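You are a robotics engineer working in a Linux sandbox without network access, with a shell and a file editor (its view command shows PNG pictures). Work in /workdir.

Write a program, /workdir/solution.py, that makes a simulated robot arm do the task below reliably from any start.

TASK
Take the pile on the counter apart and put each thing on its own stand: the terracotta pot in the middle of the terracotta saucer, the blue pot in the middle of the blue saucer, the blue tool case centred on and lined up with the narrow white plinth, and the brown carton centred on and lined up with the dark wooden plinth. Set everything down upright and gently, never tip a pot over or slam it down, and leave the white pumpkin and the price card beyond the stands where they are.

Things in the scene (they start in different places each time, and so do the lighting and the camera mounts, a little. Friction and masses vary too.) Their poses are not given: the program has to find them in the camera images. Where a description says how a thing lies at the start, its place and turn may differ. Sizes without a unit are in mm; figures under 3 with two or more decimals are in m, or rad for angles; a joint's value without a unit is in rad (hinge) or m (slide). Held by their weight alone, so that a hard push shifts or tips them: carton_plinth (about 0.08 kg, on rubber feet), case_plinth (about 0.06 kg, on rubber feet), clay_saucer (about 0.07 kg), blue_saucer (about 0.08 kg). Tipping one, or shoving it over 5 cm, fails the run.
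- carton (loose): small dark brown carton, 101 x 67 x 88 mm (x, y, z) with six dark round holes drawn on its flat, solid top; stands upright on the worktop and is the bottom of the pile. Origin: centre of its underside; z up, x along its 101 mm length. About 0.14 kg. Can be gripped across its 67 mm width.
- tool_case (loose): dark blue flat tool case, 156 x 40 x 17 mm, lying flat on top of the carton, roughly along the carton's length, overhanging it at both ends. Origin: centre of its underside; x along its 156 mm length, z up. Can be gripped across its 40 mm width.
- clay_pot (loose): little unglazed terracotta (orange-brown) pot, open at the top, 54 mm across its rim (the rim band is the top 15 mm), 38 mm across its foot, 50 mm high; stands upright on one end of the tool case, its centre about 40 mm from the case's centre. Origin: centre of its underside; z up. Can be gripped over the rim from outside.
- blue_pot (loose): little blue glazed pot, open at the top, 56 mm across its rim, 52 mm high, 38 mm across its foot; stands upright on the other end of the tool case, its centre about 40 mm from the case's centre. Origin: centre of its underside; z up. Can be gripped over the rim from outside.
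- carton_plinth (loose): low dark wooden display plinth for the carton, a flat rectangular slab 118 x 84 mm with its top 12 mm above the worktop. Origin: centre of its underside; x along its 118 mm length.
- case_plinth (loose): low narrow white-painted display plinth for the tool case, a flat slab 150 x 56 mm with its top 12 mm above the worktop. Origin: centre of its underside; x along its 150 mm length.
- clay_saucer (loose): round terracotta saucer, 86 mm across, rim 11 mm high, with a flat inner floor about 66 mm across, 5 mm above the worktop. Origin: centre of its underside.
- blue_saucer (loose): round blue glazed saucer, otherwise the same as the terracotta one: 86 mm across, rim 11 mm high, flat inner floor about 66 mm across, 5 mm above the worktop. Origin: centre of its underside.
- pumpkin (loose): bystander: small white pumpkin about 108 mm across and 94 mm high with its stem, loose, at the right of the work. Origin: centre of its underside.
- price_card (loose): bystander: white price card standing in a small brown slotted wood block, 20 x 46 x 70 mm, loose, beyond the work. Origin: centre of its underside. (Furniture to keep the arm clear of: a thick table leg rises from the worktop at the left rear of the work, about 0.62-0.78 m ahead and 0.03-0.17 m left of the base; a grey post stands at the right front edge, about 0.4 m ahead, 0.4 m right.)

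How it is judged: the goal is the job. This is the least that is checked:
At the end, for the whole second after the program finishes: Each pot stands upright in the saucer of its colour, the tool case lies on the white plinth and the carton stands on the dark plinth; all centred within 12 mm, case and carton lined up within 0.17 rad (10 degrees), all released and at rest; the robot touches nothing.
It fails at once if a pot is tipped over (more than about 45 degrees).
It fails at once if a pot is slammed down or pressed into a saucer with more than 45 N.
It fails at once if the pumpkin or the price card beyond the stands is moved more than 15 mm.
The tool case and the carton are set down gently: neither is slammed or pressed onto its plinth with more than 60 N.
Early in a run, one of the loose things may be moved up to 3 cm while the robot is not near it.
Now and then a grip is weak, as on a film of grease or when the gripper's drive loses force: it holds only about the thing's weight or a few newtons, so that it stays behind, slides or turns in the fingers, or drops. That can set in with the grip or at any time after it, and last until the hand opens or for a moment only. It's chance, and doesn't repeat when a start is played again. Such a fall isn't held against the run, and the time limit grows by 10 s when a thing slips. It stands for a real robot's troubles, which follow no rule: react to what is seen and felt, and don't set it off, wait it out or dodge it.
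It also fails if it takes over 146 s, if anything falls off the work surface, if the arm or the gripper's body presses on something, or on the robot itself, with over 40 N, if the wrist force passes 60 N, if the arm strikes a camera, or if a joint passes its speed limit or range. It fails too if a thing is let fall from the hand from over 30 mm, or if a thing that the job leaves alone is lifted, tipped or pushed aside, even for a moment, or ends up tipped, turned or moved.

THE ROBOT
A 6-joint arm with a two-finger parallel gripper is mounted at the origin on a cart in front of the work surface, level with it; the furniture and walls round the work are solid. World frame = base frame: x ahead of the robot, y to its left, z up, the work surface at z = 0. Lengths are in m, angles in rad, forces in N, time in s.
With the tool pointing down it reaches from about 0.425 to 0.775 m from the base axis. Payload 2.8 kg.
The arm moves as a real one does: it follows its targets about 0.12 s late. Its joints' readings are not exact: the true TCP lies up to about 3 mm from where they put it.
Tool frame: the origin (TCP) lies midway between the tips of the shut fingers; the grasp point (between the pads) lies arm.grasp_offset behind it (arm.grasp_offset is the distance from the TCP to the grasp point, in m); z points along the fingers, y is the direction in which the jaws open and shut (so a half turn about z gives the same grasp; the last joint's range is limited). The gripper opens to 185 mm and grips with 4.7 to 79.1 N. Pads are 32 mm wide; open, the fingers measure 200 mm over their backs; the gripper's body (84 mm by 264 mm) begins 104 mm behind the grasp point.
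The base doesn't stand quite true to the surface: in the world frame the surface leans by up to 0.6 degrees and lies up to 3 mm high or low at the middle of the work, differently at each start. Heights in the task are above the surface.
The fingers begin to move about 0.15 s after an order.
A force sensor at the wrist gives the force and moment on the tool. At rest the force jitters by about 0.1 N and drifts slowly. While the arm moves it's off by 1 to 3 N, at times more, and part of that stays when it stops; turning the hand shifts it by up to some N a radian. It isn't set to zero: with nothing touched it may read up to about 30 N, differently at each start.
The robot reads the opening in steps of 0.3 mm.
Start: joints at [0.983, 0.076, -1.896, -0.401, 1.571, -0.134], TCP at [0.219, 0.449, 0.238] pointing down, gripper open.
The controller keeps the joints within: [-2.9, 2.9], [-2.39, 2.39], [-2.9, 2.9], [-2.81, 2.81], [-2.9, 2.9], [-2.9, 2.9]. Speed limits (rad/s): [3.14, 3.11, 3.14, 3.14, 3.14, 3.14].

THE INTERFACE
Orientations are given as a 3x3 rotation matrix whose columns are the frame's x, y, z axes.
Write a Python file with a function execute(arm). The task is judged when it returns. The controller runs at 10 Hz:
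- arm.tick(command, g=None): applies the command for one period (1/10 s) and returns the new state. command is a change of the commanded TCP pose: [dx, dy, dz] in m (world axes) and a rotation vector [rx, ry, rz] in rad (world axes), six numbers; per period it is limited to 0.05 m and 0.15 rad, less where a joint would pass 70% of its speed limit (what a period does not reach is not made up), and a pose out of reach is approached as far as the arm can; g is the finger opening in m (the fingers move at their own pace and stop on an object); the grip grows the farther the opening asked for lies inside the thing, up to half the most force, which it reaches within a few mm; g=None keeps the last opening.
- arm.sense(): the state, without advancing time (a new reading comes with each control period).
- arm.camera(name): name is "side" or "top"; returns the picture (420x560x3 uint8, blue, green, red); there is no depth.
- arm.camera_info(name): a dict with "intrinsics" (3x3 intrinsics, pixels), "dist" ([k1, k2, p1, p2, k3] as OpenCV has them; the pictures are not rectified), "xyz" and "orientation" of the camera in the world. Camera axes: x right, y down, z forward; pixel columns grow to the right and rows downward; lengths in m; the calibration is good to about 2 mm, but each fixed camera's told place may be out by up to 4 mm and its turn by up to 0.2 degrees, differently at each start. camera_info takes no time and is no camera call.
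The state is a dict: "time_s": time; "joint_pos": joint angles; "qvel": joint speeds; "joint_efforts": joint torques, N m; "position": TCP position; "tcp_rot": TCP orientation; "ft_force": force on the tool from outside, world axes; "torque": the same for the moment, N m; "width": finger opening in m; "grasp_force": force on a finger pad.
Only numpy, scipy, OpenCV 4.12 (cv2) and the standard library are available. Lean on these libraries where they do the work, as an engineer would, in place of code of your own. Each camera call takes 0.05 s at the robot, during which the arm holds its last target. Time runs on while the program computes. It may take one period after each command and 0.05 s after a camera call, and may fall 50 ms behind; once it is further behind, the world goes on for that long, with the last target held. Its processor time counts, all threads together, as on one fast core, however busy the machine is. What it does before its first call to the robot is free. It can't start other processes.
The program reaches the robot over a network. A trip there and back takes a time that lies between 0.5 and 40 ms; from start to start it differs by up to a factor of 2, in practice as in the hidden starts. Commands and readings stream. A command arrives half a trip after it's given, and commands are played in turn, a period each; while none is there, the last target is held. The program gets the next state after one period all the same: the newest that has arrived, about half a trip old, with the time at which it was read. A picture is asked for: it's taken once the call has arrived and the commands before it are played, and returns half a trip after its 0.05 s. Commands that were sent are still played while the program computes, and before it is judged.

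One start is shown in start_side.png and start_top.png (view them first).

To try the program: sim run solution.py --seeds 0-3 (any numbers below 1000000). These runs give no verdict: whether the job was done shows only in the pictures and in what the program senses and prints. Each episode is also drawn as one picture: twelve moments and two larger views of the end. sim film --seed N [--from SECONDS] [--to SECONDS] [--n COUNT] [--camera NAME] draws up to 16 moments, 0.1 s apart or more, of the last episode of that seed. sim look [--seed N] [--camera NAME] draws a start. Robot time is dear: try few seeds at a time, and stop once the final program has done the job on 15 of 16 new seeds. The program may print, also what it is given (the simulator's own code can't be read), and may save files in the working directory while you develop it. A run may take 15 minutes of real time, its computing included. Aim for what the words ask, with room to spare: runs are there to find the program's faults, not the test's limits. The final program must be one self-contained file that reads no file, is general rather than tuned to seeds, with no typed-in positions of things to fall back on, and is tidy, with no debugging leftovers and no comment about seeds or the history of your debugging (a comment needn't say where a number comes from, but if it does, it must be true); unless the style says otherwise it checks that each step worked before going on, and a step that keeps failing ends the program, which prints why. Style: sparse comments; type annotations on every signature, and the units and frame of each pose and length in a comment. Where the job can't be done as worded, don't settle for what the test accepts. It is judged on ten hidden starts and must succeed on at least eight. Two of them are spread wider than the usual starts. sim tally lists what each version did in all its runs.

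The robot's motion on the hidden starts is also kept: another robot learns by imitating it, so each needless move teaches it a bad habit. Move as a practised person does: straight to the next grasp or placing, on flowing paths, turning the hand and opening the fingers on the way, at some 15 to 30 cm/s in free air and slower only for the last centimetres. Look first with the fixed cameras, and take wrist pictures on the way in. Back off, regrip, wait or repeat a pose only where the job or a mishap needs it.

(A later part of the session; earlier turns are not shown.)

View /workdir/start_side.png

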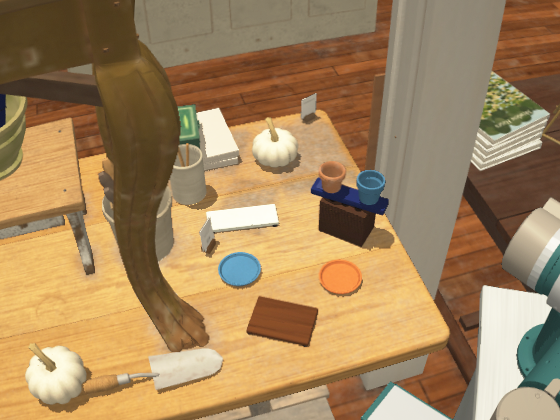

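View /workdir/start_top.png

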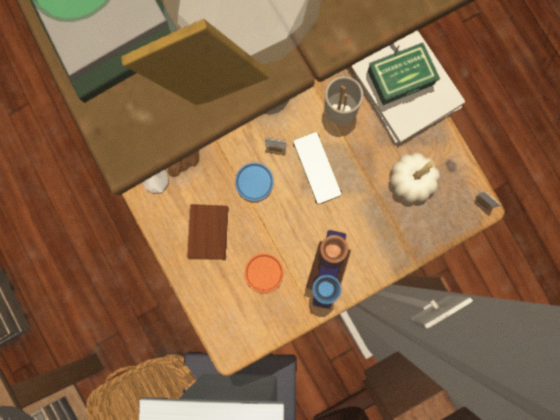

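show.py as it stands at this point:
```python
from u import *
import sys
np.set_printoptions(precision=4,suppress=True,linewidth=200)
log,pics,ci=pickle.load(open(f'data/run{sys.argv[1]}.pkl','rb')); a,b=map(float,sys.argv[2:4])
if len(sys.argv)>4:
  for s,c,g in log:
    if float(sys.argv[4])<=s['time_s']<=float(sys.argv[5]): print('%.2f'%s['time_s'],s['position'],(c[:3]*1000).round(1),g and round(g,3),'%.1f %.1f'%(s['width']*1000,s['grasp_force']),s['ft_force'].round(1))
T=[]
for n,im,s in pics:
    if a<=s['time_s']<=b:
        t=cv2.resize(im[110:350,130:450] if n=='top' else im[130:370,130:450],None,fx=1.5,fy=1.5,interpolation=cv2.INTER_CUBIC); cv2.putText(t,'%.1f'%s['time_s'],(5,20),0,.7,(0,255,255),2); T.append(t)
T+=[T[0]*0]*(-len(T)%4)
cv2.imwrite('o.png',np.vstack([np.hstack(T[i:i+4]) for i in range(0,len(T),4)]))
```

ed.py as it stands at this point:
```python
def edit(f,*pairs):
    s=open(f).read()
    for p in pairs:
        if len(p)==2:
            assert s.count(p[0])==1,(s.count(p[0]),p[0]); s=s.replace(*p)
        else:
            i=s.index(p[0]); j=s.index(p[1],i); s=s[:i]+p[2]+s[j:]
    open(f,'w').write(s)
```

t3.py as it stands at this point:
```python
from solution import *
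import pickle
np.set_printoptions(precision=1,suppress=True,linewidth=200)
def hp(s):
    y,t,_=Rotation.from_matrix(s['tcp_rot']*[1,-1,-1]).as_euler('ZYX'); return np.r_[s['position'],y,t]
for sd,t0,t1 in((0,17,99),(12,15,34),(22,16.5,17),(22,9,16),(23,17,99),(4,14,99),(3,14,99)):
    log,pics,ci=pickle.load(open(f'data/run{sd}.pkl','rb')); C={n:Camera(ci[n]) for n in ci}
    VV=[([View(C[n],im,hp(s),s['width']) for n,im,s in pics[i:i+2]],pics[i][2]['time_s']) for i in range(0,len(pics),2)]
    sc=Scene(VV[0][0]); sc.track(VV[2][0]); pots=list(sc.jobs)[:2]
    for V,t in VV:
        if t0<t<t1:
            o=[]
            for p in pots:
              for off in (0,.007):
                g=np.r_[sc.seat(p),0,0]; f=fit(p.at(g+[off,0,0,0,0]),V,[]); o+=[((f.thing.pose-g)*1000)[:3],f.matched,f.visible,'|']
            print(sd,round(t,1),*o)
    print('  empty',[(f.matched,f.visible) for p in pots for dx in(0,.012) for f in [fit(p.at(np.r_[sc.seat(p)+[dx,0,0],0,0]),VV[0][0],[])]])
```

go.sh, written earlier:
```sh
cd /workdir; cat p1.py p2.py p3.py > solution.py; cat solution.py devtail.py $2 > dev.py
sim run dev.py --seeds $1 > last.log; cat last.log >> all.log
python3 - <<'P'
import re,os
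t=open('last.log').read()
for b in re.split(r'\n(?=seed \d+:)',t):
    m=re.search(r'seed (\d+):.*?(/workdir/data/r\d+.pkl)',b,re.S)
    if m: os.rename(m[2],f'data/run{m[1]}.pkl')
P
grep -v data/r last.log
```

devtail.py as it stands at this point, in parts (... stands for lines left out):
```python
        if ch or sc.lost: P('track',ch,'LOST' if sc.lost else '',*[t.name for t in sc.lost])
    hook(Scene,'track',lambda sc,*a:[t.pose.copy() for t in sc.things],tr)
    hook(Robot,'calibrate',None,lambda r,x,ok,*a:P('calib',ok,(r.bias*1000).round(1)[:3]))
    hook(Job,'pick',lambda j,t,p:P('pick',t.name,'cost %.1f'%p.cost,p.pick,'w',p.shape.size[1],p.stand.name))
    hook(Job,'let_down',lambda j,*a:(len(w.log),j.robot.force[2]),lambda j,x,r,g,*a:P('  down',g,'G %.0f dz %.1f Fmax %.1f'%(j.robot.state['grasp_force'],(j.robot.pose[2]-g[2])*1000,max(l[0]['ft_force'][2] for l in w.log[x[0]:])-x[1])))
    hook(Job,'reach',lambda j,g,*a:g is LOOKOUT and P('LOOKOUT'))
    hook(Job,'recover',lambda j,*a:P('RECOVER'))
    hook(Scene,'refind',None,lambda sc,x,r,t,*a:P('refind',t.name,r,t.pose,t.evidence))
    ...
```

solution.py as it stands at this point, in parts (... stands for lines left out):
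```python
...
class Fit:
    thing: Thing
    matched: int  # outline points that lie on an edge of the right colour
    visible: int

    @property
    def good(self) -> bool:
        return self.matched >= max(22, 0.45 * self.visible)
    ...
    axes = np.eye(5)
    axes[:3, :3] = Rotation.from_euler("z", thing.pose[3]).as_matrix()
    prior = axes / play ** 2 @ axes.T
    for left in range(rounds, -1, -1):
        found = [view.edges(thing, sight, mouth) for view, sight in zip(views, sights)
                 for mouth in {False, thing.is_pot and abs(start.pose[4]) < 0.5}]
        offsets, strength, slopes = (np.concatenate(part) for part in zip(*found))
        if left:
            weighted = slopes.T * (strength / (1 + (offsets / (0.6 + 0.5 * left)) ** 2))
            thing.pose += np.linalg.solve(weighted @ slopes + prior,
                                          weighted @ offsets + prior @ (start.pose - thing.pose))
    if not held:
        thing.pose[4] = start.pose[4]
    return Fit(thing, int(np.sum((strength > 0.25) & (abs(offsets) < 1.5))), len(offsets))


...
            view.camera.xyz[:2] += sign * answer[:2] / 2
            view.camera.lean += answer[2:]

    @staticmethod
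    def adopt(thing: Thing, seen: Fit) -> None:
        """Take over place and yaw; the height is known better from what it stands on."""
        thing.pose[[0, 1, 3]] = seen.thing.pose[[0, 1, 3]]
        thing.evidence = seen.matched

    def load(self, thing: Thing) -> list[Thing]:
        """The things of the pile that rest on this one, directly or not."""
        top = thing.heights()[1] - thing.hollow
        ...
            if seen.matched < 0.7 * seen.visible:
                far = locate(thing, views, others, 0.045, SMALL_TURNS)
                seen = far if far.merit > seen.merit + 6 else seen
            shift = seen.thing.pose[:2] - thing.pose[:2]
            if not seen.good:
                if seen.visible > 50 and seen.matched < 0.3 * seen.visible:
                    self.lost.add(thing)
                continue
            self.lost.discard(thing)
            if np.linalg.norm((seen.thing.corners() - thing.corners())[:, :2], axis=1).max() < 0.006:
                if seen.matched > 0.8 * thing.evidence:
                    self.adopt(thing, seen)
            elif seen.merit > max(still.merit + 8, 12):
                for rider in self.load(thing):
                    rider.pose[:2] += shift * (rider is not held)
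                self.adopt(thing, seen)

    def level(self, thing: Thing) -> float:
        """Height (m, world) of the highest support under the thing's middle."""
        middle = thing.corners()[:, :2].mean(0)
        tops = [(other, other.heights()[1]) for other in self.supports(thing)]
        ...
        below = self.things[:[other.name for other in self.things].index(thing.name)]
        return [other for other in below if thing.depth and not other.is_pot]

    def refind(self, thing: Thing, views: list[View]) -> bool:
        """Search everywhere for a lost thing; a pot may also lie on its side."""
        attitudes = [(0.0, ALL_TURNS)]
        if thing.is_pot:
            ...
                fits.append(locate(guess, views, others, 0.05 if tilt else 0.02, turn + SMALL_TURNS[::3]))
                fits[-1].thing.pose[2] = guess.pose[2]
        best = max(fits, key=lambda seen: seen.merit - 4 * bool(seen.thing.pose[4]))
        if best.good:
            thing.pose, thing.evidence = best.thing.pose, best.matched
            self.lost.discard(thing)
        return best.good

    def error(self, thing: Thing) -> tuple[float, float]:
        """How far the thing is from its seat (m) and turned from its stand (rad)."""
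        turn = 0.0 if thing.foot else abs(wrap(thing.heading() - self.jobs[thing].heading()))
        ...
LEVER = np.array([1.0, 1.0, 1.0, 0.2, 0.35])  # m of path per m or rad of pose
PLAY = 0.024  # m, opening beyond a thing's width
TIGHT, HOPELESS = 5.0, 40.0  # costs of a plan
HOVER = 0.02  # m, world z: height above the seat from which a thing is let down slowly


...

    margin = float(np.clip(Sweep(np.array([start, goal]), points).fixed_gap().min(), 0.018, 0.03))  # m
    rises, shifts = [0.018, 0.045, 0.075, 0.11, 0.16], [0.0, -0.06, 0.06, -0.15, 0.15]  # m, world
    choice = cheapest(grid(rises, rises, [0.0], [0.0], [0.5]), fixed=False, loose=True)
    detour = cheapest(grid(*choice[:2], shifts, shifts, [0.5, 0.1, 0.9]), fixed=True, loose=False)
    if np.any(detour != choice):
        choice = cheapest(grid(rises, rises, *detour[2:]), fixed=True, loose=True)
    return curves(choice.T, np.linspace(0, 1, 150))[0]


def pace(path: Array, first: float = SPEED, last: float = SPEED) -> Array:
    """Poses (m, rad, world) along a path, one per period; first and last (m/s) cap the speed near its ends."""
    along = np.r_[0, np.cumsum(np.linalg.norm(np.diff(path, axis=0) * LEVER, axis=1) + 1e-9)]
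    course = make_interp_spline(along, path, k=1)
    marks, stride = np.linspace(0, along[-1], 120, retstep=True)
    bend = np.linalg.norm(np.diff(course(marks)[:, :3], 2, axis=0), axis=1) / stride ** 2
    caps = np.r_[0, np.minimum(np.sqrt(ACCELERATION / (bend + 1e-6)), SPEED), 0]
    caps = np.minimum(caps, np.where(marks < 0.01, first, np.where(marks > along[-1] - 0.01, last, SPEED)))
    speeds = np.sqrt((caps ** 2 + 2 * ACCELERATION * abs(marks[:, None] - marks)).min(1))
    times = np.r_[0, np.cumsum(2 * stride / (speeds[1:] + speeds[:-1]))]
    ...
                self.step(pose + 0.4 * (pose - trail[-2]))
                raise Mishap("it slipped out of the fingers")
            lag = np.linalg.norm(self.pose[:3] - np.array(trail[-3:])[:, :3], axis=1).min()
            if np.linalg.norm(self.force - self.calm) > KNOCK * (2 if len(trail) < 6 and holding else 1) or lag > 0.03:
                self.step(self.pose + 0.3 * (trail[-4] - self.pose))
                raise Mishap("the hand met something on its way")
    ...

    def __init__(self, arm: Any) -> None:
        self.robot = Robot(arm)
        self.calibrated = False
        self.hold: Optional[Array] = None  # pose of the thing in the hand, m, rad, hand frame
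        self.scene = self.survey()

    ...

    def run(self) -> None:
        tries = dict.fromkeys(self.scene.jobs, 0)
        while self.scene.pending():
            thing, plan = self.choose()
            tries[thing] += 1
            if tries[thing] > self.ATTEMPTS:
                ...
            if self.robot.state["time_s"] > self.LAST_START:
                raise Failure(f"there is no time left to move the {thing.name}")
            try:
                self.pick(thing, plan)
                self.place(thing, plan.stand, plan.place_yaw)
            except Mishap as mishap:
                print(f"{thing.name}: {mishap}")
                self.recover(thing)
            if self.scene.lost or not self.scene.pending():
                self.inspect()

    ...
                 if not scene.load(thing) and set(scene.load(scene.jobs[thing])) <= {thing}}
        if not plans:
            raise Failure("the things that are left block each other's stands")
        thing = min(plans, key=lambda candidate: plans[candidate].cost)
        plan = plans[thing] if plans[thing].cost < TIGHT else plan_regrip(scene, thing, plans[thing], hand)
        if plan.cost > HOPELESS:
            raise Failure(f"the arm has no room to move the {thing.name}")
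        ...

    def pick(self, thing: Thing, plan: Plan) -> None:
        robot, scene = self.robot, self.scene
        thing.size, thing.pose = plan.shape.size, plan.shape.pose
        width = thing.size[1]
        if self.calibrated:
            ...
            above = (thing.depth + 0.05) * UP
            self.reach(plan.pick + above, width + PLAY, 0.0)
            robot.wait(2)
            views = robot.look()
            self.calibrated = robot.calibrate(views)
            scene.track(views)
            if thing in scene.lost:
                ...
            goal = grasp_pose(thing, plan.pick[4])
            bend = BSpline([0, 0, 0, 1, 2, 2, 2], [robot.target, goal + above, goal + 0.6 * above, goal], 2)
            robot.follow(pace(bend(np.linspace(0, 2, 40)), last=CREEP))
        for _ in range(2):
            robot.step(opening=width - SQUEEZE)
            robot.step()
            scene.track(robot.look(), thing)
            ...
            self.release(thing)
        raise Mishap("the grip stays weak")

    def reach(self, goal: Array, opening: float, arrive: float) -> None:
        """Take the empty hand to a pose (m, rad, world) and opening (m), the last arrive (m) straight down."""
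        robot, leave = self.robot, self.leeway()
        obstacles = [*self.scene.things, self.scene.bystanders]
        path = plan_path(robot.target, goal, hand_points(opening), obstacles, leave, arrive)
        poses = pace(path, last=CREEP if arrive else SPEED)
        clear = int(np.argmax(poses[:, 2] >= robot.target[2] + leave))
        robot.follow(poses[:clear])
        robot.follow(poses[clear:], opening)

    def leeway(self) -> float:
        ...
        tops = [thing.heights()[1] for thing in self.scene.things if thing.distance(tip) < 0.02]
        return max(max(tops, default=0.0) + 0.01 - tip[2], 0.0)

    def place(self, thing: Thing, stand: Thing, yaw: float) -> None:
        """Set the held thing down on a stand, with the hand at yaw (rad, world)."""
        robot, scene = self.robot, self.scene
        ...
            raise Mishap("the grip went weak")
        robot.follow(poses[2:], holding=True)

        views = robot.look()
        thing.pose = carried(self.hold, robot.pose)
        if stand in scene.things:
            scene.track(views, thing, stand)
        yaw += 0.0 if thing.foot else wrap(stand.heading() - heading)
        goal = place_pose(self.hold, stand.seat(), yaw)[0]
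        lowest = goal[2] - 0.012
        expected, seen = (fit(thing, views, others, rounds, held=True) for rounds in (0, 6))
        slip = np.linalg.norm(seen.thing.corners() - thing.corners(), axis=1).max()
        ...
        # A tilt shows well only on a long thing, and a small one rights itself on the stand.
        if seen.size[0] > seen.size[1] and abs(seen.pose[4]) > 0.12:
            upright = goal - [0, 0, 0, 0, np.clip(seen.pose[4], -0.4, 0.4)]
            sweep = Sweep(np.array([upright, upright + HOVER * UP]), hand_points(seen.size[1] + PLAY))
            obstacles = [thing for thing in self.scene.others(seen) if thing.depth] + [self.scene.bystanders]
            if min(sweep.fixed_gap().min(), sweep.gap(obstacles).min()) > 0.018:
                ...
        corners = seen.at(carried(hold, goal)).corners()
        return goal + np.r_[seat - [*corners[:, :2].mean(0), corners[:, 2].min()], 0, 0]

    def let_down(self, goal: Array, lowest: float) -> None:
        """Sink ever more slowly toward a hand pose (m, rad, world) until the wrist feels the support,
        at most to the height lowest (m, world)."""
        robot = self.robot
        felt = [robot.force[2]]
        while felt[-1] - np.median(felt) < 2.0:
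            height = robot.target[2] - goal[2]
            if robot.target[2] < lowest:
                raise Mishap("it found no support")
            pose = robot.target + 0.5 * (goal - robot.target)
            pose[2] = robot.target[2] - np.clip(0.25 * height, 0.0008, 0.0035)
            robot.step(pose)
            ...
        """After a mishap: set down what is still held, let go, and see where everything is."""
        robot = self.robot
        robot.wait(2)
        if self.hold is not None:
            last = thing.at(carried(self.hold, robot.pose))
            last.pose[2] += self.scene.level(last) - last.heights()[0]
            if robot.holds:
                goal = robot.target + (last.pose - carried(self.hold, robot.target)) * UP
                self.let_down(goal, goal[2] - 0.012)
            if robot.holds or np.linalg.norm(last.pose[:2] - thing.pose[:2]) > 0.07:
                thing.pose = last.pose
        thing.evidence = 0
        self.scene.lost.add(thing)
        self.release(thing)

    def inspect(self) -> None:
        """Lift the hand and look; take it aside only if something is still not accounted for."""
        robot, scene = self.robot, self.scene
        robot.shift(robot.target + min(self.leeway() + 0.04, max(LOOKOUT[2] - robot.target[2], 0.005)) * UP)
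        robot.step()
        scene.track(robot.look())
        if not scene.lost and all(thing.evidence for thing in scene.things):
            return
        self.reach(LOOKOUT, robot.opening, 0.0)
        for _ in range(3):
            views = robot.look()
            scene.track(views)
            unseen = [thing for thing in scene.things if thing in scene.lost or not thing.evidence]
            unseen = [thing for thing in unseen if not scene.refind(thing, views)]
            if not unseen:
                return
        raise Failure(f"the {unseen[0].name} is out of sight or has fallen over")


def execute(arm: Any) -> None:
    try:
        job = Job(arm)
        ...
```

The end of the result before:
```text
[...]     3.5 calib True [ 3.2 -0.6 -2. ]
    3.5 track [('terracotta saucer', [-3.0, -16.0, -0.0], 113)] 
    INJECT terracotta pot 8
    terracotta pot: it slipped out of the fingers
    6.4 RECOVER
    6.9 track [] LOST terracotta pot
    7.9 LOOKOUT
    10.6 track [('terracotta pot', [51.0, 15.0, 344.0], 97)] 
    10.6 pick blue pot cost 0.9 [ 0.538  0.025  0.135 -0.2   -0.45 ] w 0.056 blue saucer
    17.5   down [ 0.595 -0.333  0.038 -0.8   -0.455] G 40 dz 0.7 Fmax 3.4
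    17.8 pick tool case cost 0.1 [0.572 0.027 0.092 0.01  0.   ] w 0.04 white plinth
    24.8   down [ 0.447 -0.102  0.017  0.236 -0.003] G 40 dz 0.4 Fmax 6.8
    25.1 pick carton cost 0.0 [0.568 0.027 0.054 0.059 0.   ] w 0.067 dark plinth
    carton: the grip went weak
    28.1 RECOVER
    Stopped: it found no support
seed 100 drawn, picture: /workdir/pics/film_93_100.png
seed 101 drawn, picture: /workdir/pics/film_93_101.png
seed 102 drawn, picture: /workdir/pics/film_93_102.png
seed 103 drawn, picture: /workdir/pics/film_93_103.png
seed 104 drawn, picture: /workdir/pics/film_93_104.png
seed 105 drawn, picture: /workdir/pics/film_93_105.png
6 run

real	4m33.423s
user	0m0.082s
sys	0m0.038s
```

```bash
cd /workdir; python3 show.py 101 7 23; cp o.png a.png; python3 show.py 104 7 25; cp o.png b.png; python3 show.py 105 10 31 27.3 31; cp o.png c.png; python3 show.py 103 0 1 13.2 14.3; sim film --seed 102 --from 27.3 --to 30.9 --n 12
```

View /workdir/a.png

View /workdir/b.png

View /workdir/pics/film_93_102.png

```text
27.38 [0.565  0.0265 0.0598] [ 0.   0.  -0.9] 0.091 91.0 0.0 [3.1 0.4 2.7]
27.48 [0.5655 0.027  0.0578] [0. 0. 0.] 0.059 91.0 0.0 [3.1 0.8 3.1]
27.57 [0.5659 0.0274 0.0577] [0. 0. 0.] None 89.6 0.0 [2.9 0.9 3.5]
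27.89 [0.5661 0.0279 0.0576] [0. 0. 0.] None 65.7 39.5 [0.7 0.  8.9]
27.99 [0.566  0.0279 0.0574] [0.  0.  0.9] None 66.0 7.5 [3.1 0.3 4.3]
28.09 [0.566  0.0279 0.0573] [0.  0.  4.2] None 66.0 5.7 [3.1 0.3 4.1]
28.19 [0.5644 0.0281 0.0572] [0. 0. 0.] None 66.0 5.7 [3.  0.4 2.6]
28.29 [0.5638 0.0281 0.0588] [0. 0. 0.] None 66.0 5.7 [3.2 0.2 3.4]
28.39 [0.5638 0.0281 0.0597] [ 0.   0.  -0.8] None 66.0 5.7 [3.3 0.5 3.3]
28.49 [0.5638 0.0281 0.0597] [ 0.   0.  -0.8] None 66.0 5.7 [3.3 0.6 3.5]
28.59 [0.5638 0.0281 0.0597] [ 0.   0.  -0.8] None 66.0 5.7 [3.2 0.5 3.6]
28.69 [0.5639 0.0281 0.0598] [ 0.   0.  -0.8] None 66.0 5.7 [2.5 0.7 2.6]
28.79 [0.5649 0.028  0.06  ] [ 0.   0.  -0.8] None 66.0 5.7 [2.7 1.5 4.3]
28.89 [0.5653 0.0281 0.0591] [ 0.   0.  -0.8] None 66.0 5.7 [3.2 0.7 4. ]
28.99 [0.5656 0.0281 0.058 ] [ 0.   0.  -0.8] None 66.0 5.7 [3.2 0.7 4.1]
29.09 [0.5658 0.0281 0.057 ] [ 0.   0.  -0.8] None 66.0 5.7 [3.  1.1 4.2]
29.19 [0.5661 0.0281 0.0563] [ 0.   0.  -0.8] None 66.0 5.7 [2.6 1.4 4.4]
29.29 [0.5665 0.0281 0.0557] [ 0.   0.  -0.8] None 66.0 5.7 [3.  1.4 4.3]
29.39 [0.5668 0.028  0.0551] [ 0.   0.  -0.8] None 66.0 5.7 [3.2 1.3 4. ]
29.49 [0.5671 0.028  0.0545] [ 0.   0.  -0.8] None 66.0 5.7 [2.9 1.5 4.2]
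29.59 [0.5674 0.028  0.0539] [ 0.   0.  -0.8] None 66.0 5.7 [3.3 1.6 4.5]
29.69 [0.567  0.028  0.0528] [ 0.   0.  -0.8] None 66.0 5.7 [3.4 0.3 4.1]
29.79 [0.5663 0.028  0.0515] [ 0.   0.  -0.8] None 66.0 5.7 [3.2 0.6 4.1]
29.89 [0.566  0.028  0.0505] [ 0.   0.  -0.8] None 66.0 5.7 [3.5 0.  4.4]
29.99 [0.5658 0.028  0.0496] [ 0.   0.  -0.8] None 66.0 5.7 [ 3.4 -0.   4.3]
30.09 [0.5657 0.028  0.0487] [ 0.   0.  -0.8] None 66.0 5.7 [3.5 0.2 4. ]
30.19 [0.5656 0.028  0.0478] [ 0.   0.  -0.8] None 66.0 5.7 [ 3.2 -0.1  4.1]
13.28 [ 0.587  -0.2382  0.1168] [  1.1  -3.4 -20.2] None 57.1 0.0 [ 1.7 -1.5  8. ]
13.38 [ 0.5909 -0.245   0.1008] [  0.2  -0.6 -19.1] 0.048 59.2 0.0 [ 2.5 -0.4  8.3]
13.47 [ 0.5923 -0.2473  0.0826] [ -0.    0.  -12.3] None 57.1 0.0 [ 2.  -0.4  7.3]
13.57 [ 0.5916 -0.2471  0.0671] [ 0.  0. -5.] None 49.6 10.7 [ 0.6  0.7 20.2]
13.68 [ 0.5954 -0.2491  0.0655] [ 0.9 -1.6 20.3] None 48.6 10.0 [ 4.4 -1.2 28.7]
13.78 [ 0.5919 -0.2476  0.0681] [0. 0. 0.] None 48.6 0.2 [ 0.8 -0.7  6.7]
13.88 [ 0.591  -0.2472  0.0723] [0. 0. 0.] None 48.6 0.0 [ 1.1 -0.7  7.3]
13.97 [ 0.5907 -0.2468  0.0733] [0.  0.  0.8] 0.08 48.6 0.0 [ 1.  -0.3  6.6]
14.07 [ 0.5905 -0.2465  0.0736] [0. 0. 0.] None 50.6 0.0 [ 0.9 -0.3  6.6]
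14.18 [ 0.5906 -0.2464  0.0743] [0. 0. 0.] None 65.7 0.0 [ 0.8 -0.4  6.4]
picture: /workdir/pics/part_3_102.png
```

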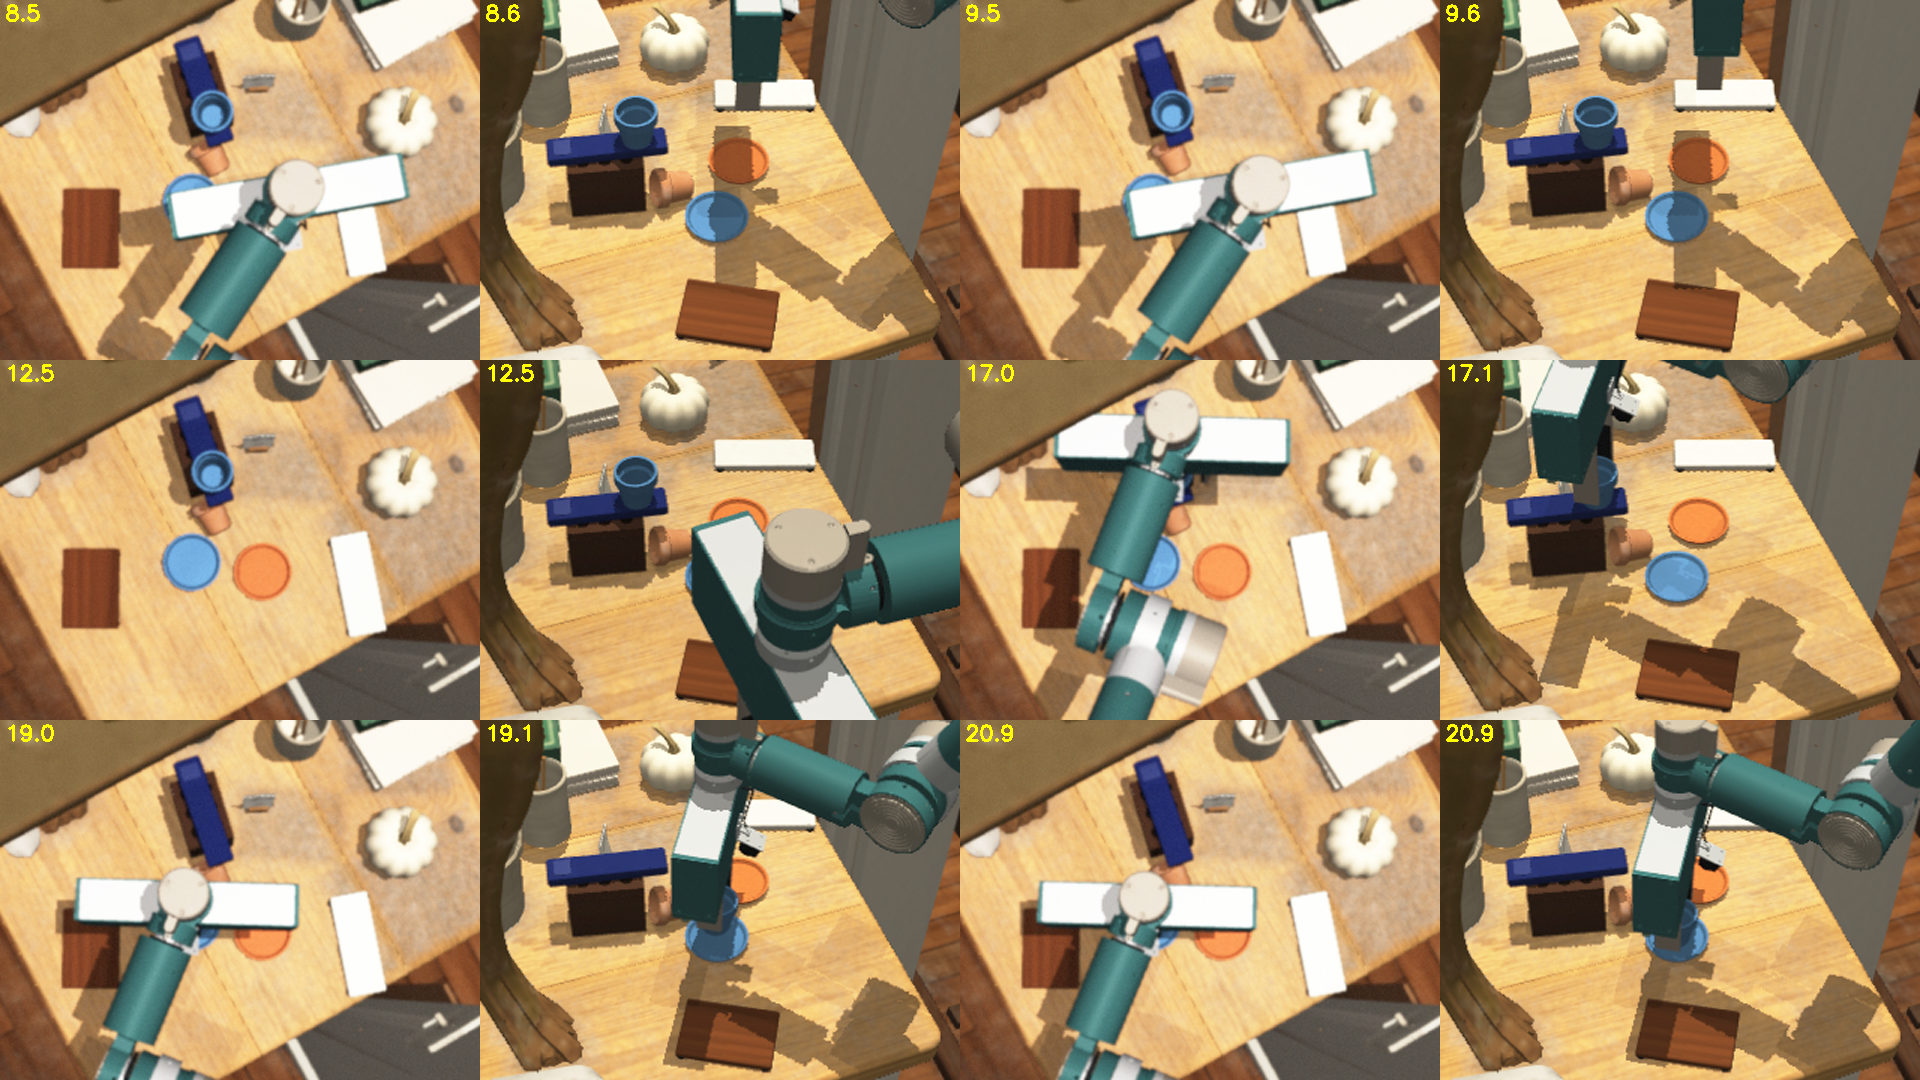

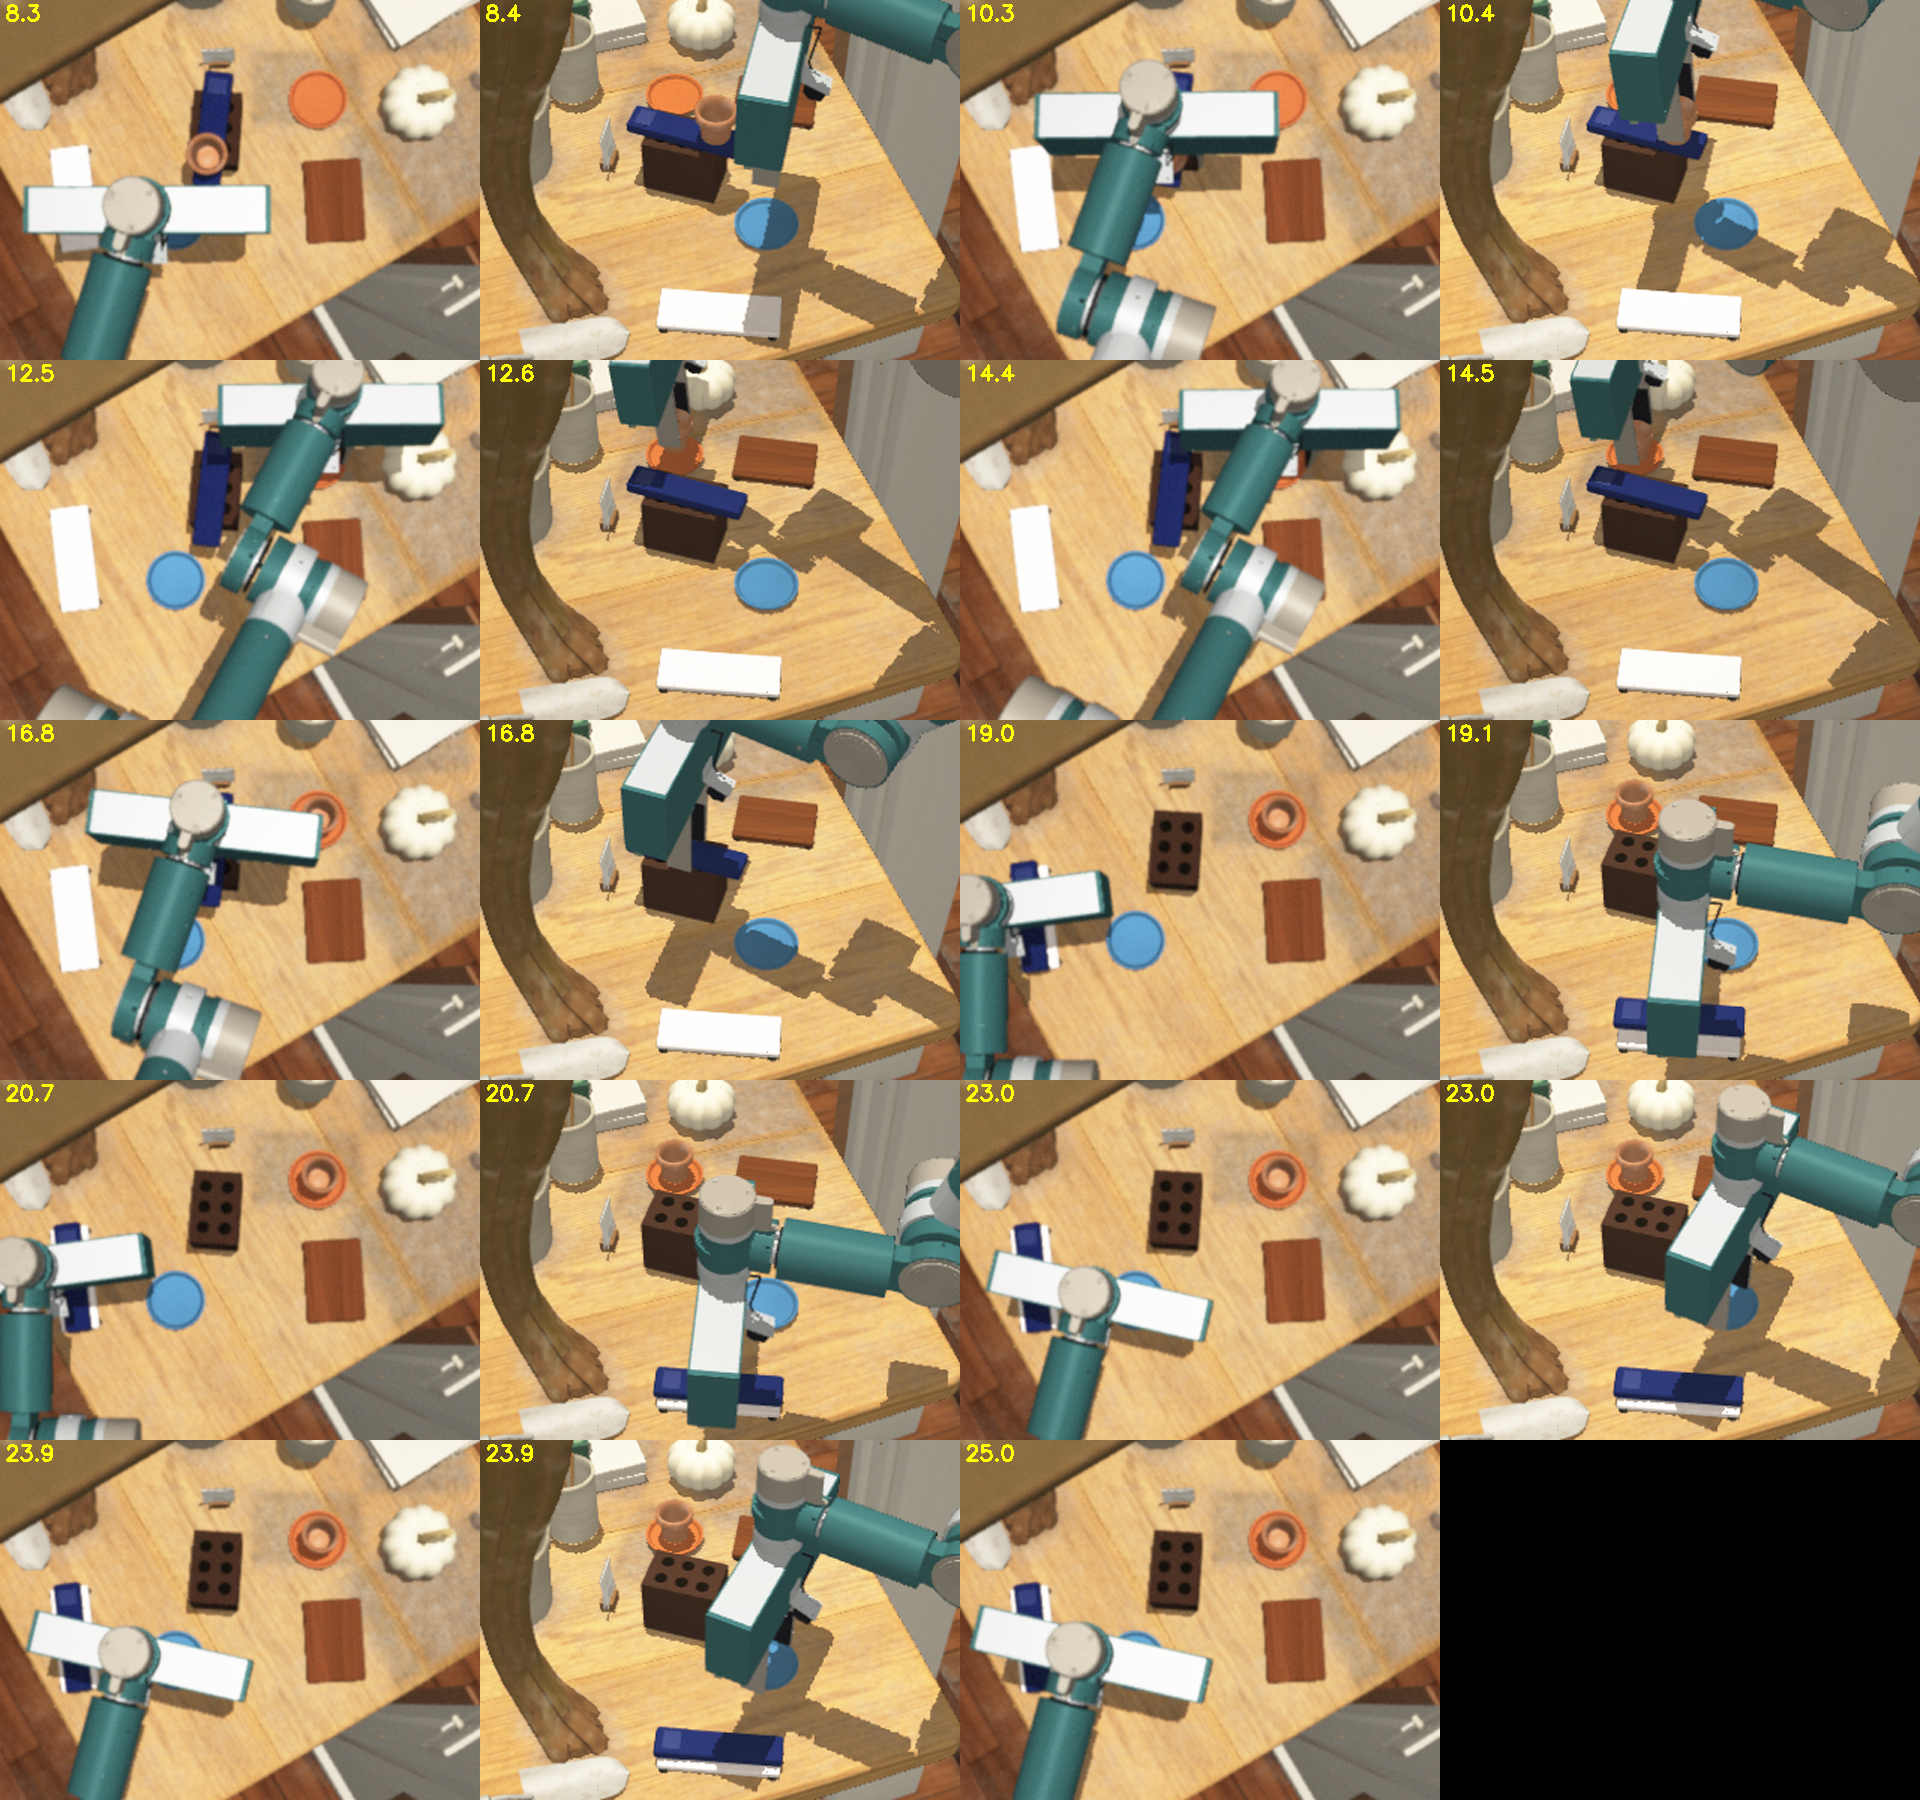

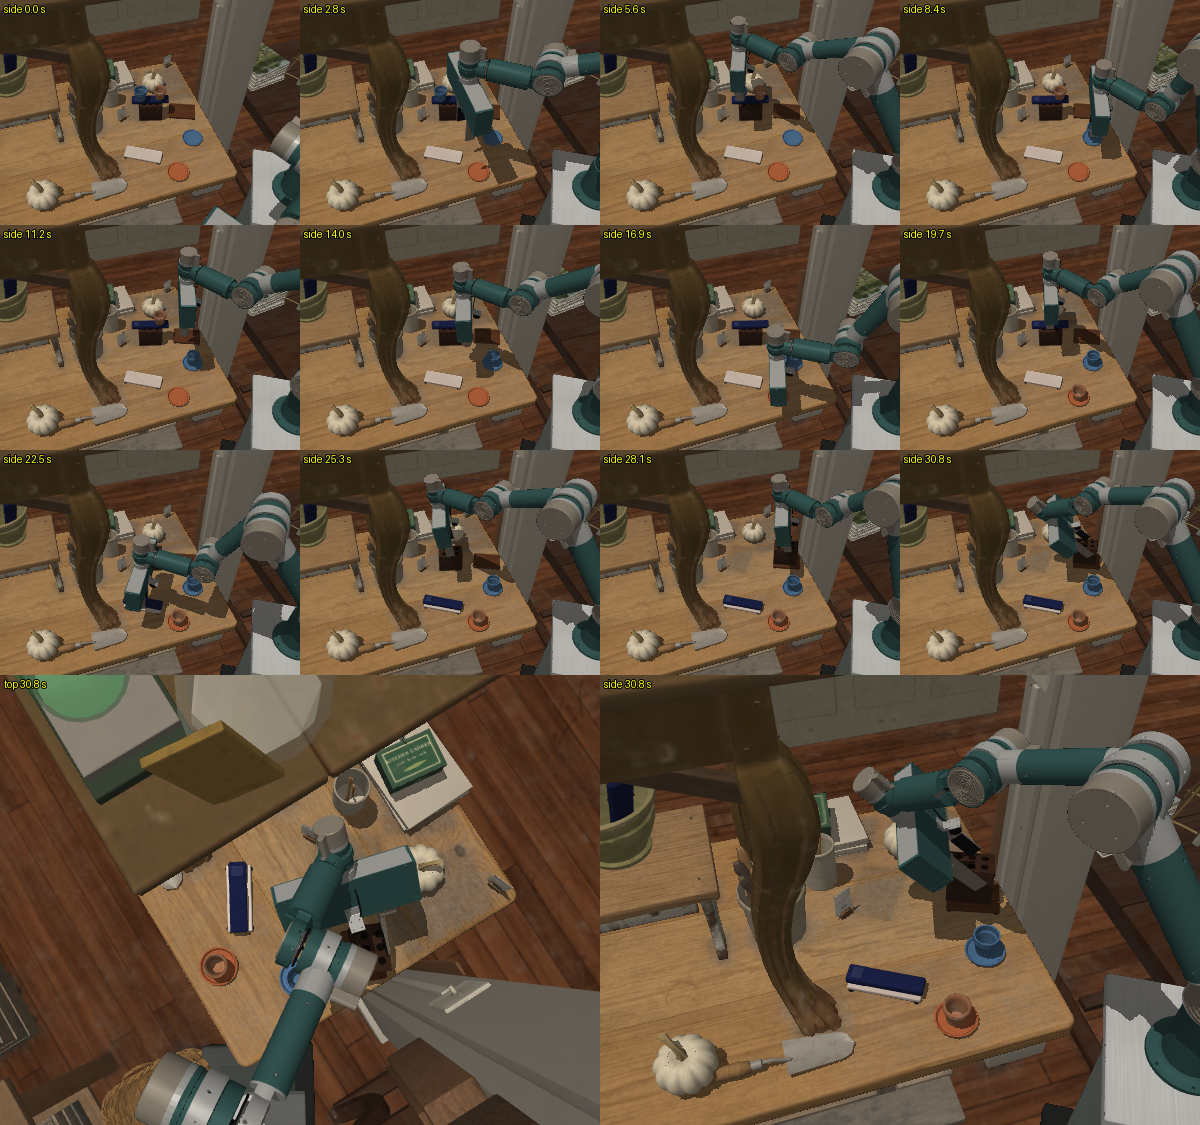

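```bash
cd /workdir; set -e; python3 - <<'E'
from ed import edit
edit('p2.py',
("    visible: int\n","    visible: int\n    overhead: int  # the matched points in the first view\n"),
("    @property\n    def merit",'''    @property
    def sure(self) -> bool:
        return self.overhead >= 18 and self.matched >= max(45, 0.55 * self.visible)

    @property
    def merit'''),
("    for left in range(rounds, -1, -1):","        offsets, strength, slopes = (",'''    kinds = (False, True) if thing.is_pot and abs(thing.pose[4]) < 0.5 else (False,)
    parts = list(product(range(len(views)), kinds))
    for left in range(rounds, -1, -1):
        found = [views[i].edges(thing, sights[i], mouth) for i, mouth in parts]
'''),
("    return Fit(thing, int(","\n\n\n",'''    hits = (strength > 0.25) & (abs(offsets) < 1.5)
    source, mouth = np.repeat(parts, [len(part[0]) for part in found], axis=0).T
    matched = hits.sum()
    if mouth.sum() > 8:
        # A saucer's edge can pass for a pot's silhouette, but not for its mouth.
        matched = min(matched, len(hits) * (hits[mouth == 1].mean() + 0.2))
    return Fit(thing, int(matched), len(hits), int(hits[source == 0].sum()))'''),
("            self.lost.discard(thing)\n            if np.linalg","    def level(",'''            if np.linalg.norm((seen.thing.corners() - thing.corners())[:, :2], axis=1).max() < 0.006:
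                if seen.matched > 0.8 * thing.evidence and (seen.sure or thing not in self.lost):
                    self.adopt(thing, seen)
            elif seen.merit > max(still.merit + 8, 12):
                if seen.sure or thing not in self.jobs:
                    self.adopt(thing, seen)
                else:
                    self.lost.add(thing)

'''),
("            shift = seen.thing.pose[:2] - thing.pose[:2]\n",""),
("    @staticmethod\n    def adopt(thing","    def adopt(self, thing"),
("        thing.evidence = seen.matched\n","        thing.evidence = seen.matched\n        self.lost.discard(thing)\n"),
("        thing.pose[4] = start.pose[4]\n","        thing.pose[3:] = np.where(play[3:] > 1e-3, thing.pose[3:], start.pose[3:])\n"),
("thing: Thing, views: list[View]) -> bool:\n        \"\"\"Search everywhere","thing: Thing, views: list[View], clear_view: bool) -> bool:\n        \"\"\"Search everywhere"),
("        if best.good:\n            thing.pose, thing","    def error(",'''        if not (best.sure or (clear_view and best.good)):
            return False
        thing.pose = best.thing.pose
        self.adopt(thing, best)
        return True

    def unseen(self) -> list[Thing]:
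        return [thing for thing in self.things if thing in self.lost or not thing.evidence]

'''))
edit('p3.py',
("    choice = cheapest(grid(rises, rises, [0.0]","    return curves(choice.T",'''    line = goal[:2] - start[:2]
    aside = np.array([-line[1], line[0]]) / (np.linalg.norm(line) + 1e-6)
    bows = [grid(rises, rises, *(bow * aside)[:, None], [0.5]) for bow in (0.0, -0.07, 0.07)]
    choice = cheapest(np.vstack(bows), fixed=False, loose=True)
    if Sweep(curves(choice.T, np.linspace(0.24, 0.76, 18))[0], points).fixed_gap().min() < margin:
        detour = cheapest(grid(*choice[:2], shifts, shifts, [0.5, 0.1, 0.9]), fixed=True, loose=False)
        choice = cheapest(grid(rises, rises, *detour[2:]), fixed=True, loose=True)
'''),
("                self.pick(thing, plan)\n                self.place(thing, plan.stand, plan.place_yaw)\n","                self.transfer(thing, plan)\n"),
("        thing = min(plans, key=lambda candidate: plans[candidate].cost)\n","        thing.size, thing.pose = plan",'''        if all(plan.cost >= TIGHT for plan in plans.values()):
            plans = {thing: plan_regrip(scene, thing, plan, hand) for thing, plan in plans.items()}
        thing = min(plans, key=lambda candidate: plans[candidate].cost)
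        if plans[thing].cost > HOPELESS:
            raise Failure(f"the arm has no room to move the {thing.name}")
        return thing, plans[thing]

    def transfer(self, thing: Thing, plan: Plan) -> None:
        skew = plan.place_yaw - plan.stand.heading()
        self.approach(thing, plan)
        for _ in range(3):
            if self.grip(thing) and self.carry(thing, plan.stand, skew):
                self.set_down(thing, plan.stand, skew)
                return
            print(f"{thing.name}: the grip is weak, gripping again")
            self.release(thing)
        raise Mishap("the grip stays weak")

    def approach(self, thing: Thing, plan: Plan) -> None:
        robot, scene = self.robot, self.scene
'''),
("        for _ in range(2):\n            robot.step(opening=width - SQ","    def reach(",'''
    def grip(self, thing: Thing) -> bool:
        """Close the fingers, looking round meanwhile; returns whether the grip is firm."""
        robot = self.robot
        robot.step(opening=thing.size[1] - SQUEEZE)
        robot.step()
        self.scene.track(robot.look(), thing)
        robot.finish_fingers()
        if abs(robot.state["width"] - thing.size[1]) > 0.006:
            self.scene.lost.add(thing)
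            raise Mishap("the fingers missed it")
        self.hold = relative(thing.pose, robot.pose) * BETWEEN_PADS
        return robot.state["grasp_force"] > FIRM

'''),
("        poses = pace(path, last=CREEP if arrive else SPEED)\n","        poses = pace(path, last=CREEP if arrive else SPEED)\n        if self.wary and arrive:\n            poses = pace(path, last=CREEP / 3, zone=arrive)\n"),
("last: float = SPEED) -> Array:\n    \"\"\"Poses (m, rad, world) along a path, one per period; first and last (m/s) cap the speed near its ends.","last: float = SPEED, zone: float = 0.01) -> Array:\n    \"\"\"Poses (m, rad, world) along a path, one per period.\n\n    first and last (m/s) cap the speed within zone (m, along the path) of its ends.\n    "),
("marks < 0.01, first, np.where(marks > along[-1] - 0.01","marks < zone, first, np.where(marks > along[-1] - zone"),
("        self.calibrated = False\n","        self.calibrated = False\n        self.wary = False\n"),
("                self.transfer(thing, plan)\n","                self.wary = thing in troubled\n                self.transfer(thing, plan)\n"),
("                self.recover(thing)\n","                troubled.add(thing)\n                self.recover(thing)\n"),
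("        while self.scene.pending():\n","        troubled: set[Thing] = set()\n        while self.scene.pending():\n"),
("    def place(","        views = robot.look()\n        thing.pose = carried",'''    def carry(self, thing: Thing, stand: Thing, skew: float) -> bool:
        """Bring the held thing just above a stand, the hand yawed by skew (rad) from the stand's heading.

        Returns False, with the thing back in its place, if the grip weakens as it lifts off.
        """
        robot, scene = self.robot, self.scene
        sole = grid(np.linspace(-0.5, 0.5, 5), np.linspace(-0.5, 0.5, 5), [0]) * thing.size
        hull = to_world(thing.vertices()[::3] if thing.foot else sole, self.hold)
        start = robot.target
        goal = place_pose(self.hold, stand.seat(), stand.heading() + skew)[0] + (thing.depth + HOVER) * UP
        path = plan_path(start, goal, np.vstack([hand_points(thing.size[1]), hull]),
                         [*scene.others(thing), scene.bystanders], 0.016, 0.002)
        poses = pace(path, first=CREEP)
        for pose in poses[:3]:
            robot.step(pose)
            if robot.state["grasp_force"] < FIRM:
                robot.shift(start + 0.0005 * UP, last=CREEP / 3)
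                return False
        robot.follow(poses[3:], holding=True)
        return True

    def set_down(self, thing: Thing, stand: Thing, skew: float) -> None:
        """Look at stand and thing once more and set it down, the hand yawed by skew (rad) from the stand."""
        robot, scene = self.robot, self.scene
        others = scene.others(thing)
'''),
("        yaw += 0.0 if thing.foot else wrap(stand.heading() - heading)\n","        yaw = stand.heading() + skew\n"),
("lowest = goal[2] - 0.012","lowest = goal[2] - OVERRUN"),
("HOVER = 0.02  # m, world z: height above the seat from which a thing is let down slowly","HOVER = 0.011  # m, world z: a thing is let down slowly from this plus its grip's depth above the seat"),
("upright + HOVER * UP","upright + 0.04 * UP"),
("FIRM = ","OVERRUN = 0.007  # m, world z: how far a support may lie below where it is expected\nFIRM = "),
("    def let_down(","            pose = robot.target + 0.5",'''    def let_down(self, goal: Array, lowest: float) -> None:
        """Sink ever more slowly toward a hand pose (m, rad, world) until the wrist feels the support.

        In a weak grip the thing slides and nothing is felt, so it also ends at the height lowest (m, world).
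        """
        robot = self.robot
        felt = [robot.force[2]]
        while felt[-1] - np.median(felt) < 2.0 and robot.target[2] > lowest:
            height = robot.target[2] - goal[2]
'''),
("KNOCK * (2 if len(trail) < 6 and holding else 1)","KNOCK"),
("        if self.hold is not None:\n            last","def execute",'''        if self.hold is not None:
            last = thing.at(carried(self.hold, robot.target))
            drop = last.heights()[0] - self.scene.level(last)
            if robot.holds:
                self.let_down(robot.target - drop * UP, robot.target[2] - drop - OVERRUN)
            if robot.holds or np.linalg.norm(last.pose[:2] - thing.pose[:2]) > 0.07:
                thing.pose = last.pose - drop * UP
                thing.pose[4] *= abs(thing.pose[4]) > 0.7
        thing.evidence = 0
        self.scene.lost.add(thing)
        self.release(thing)

    def inspect(self) -> None:
        """Lift the hand and look; take it out of both views only if something is still not accounted for."""
        robot, scene = self.robot, self.scene
        robot.shift(robot.target + np.clip(self.home[2] - robot.target[2], 0.005, self.leeway() + 0.04) * UP)
        for attempt in range(4):
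            if attempt == 1:
                self.reach(self.home, robot.opening, 0.0)
            robot.step()
            views = robot.look()
            scene.track(views)
            if all([scene.refind(thing, views, attempt > 0) for thing in scene.unseen()]):
                return
        raise Failure(f"the {scene.unseen()[0].name} is out of sight or has fallen over")


'''),
("        self.calibrated = False\n","        self.home = self.robot.pose  # m, rad, world\n        self.calibrated = False\n"))
s=open('p3.py').read(); import re; s=re.sub(r"LOOKOUT = .*\n","",s); open('p3.py','w').write(s)
edit('devtail.py',("hook(Job,'pick'","hook(Job,'transfer'"),("g is LOOKOUT","g is j.home"))
E
cat p1.py p2.py p3.py > solution.py; python3 t3.py | grep empty; OMP_NUM_THREADS=1 python3 tp.py "range(64)" .010 | grep -v "c[123]\.. "; time bash go.sh 101,102,105,106 inj.py
```

```text
Traceback (most recent call last):
  File "/workdir/t3.py", line 15, in <module>
    g=np.r_[sc.seat(p),0,0]; f=fit(p.at(g+[off,0,0,0,0]),V,[]); o+=[((f.thing.pose-g)*1000)[:3],f.matched,f.visible,'|']
            ^^^^^^^
AttributeError: 'Scene' object has no attribute 'seat'
```

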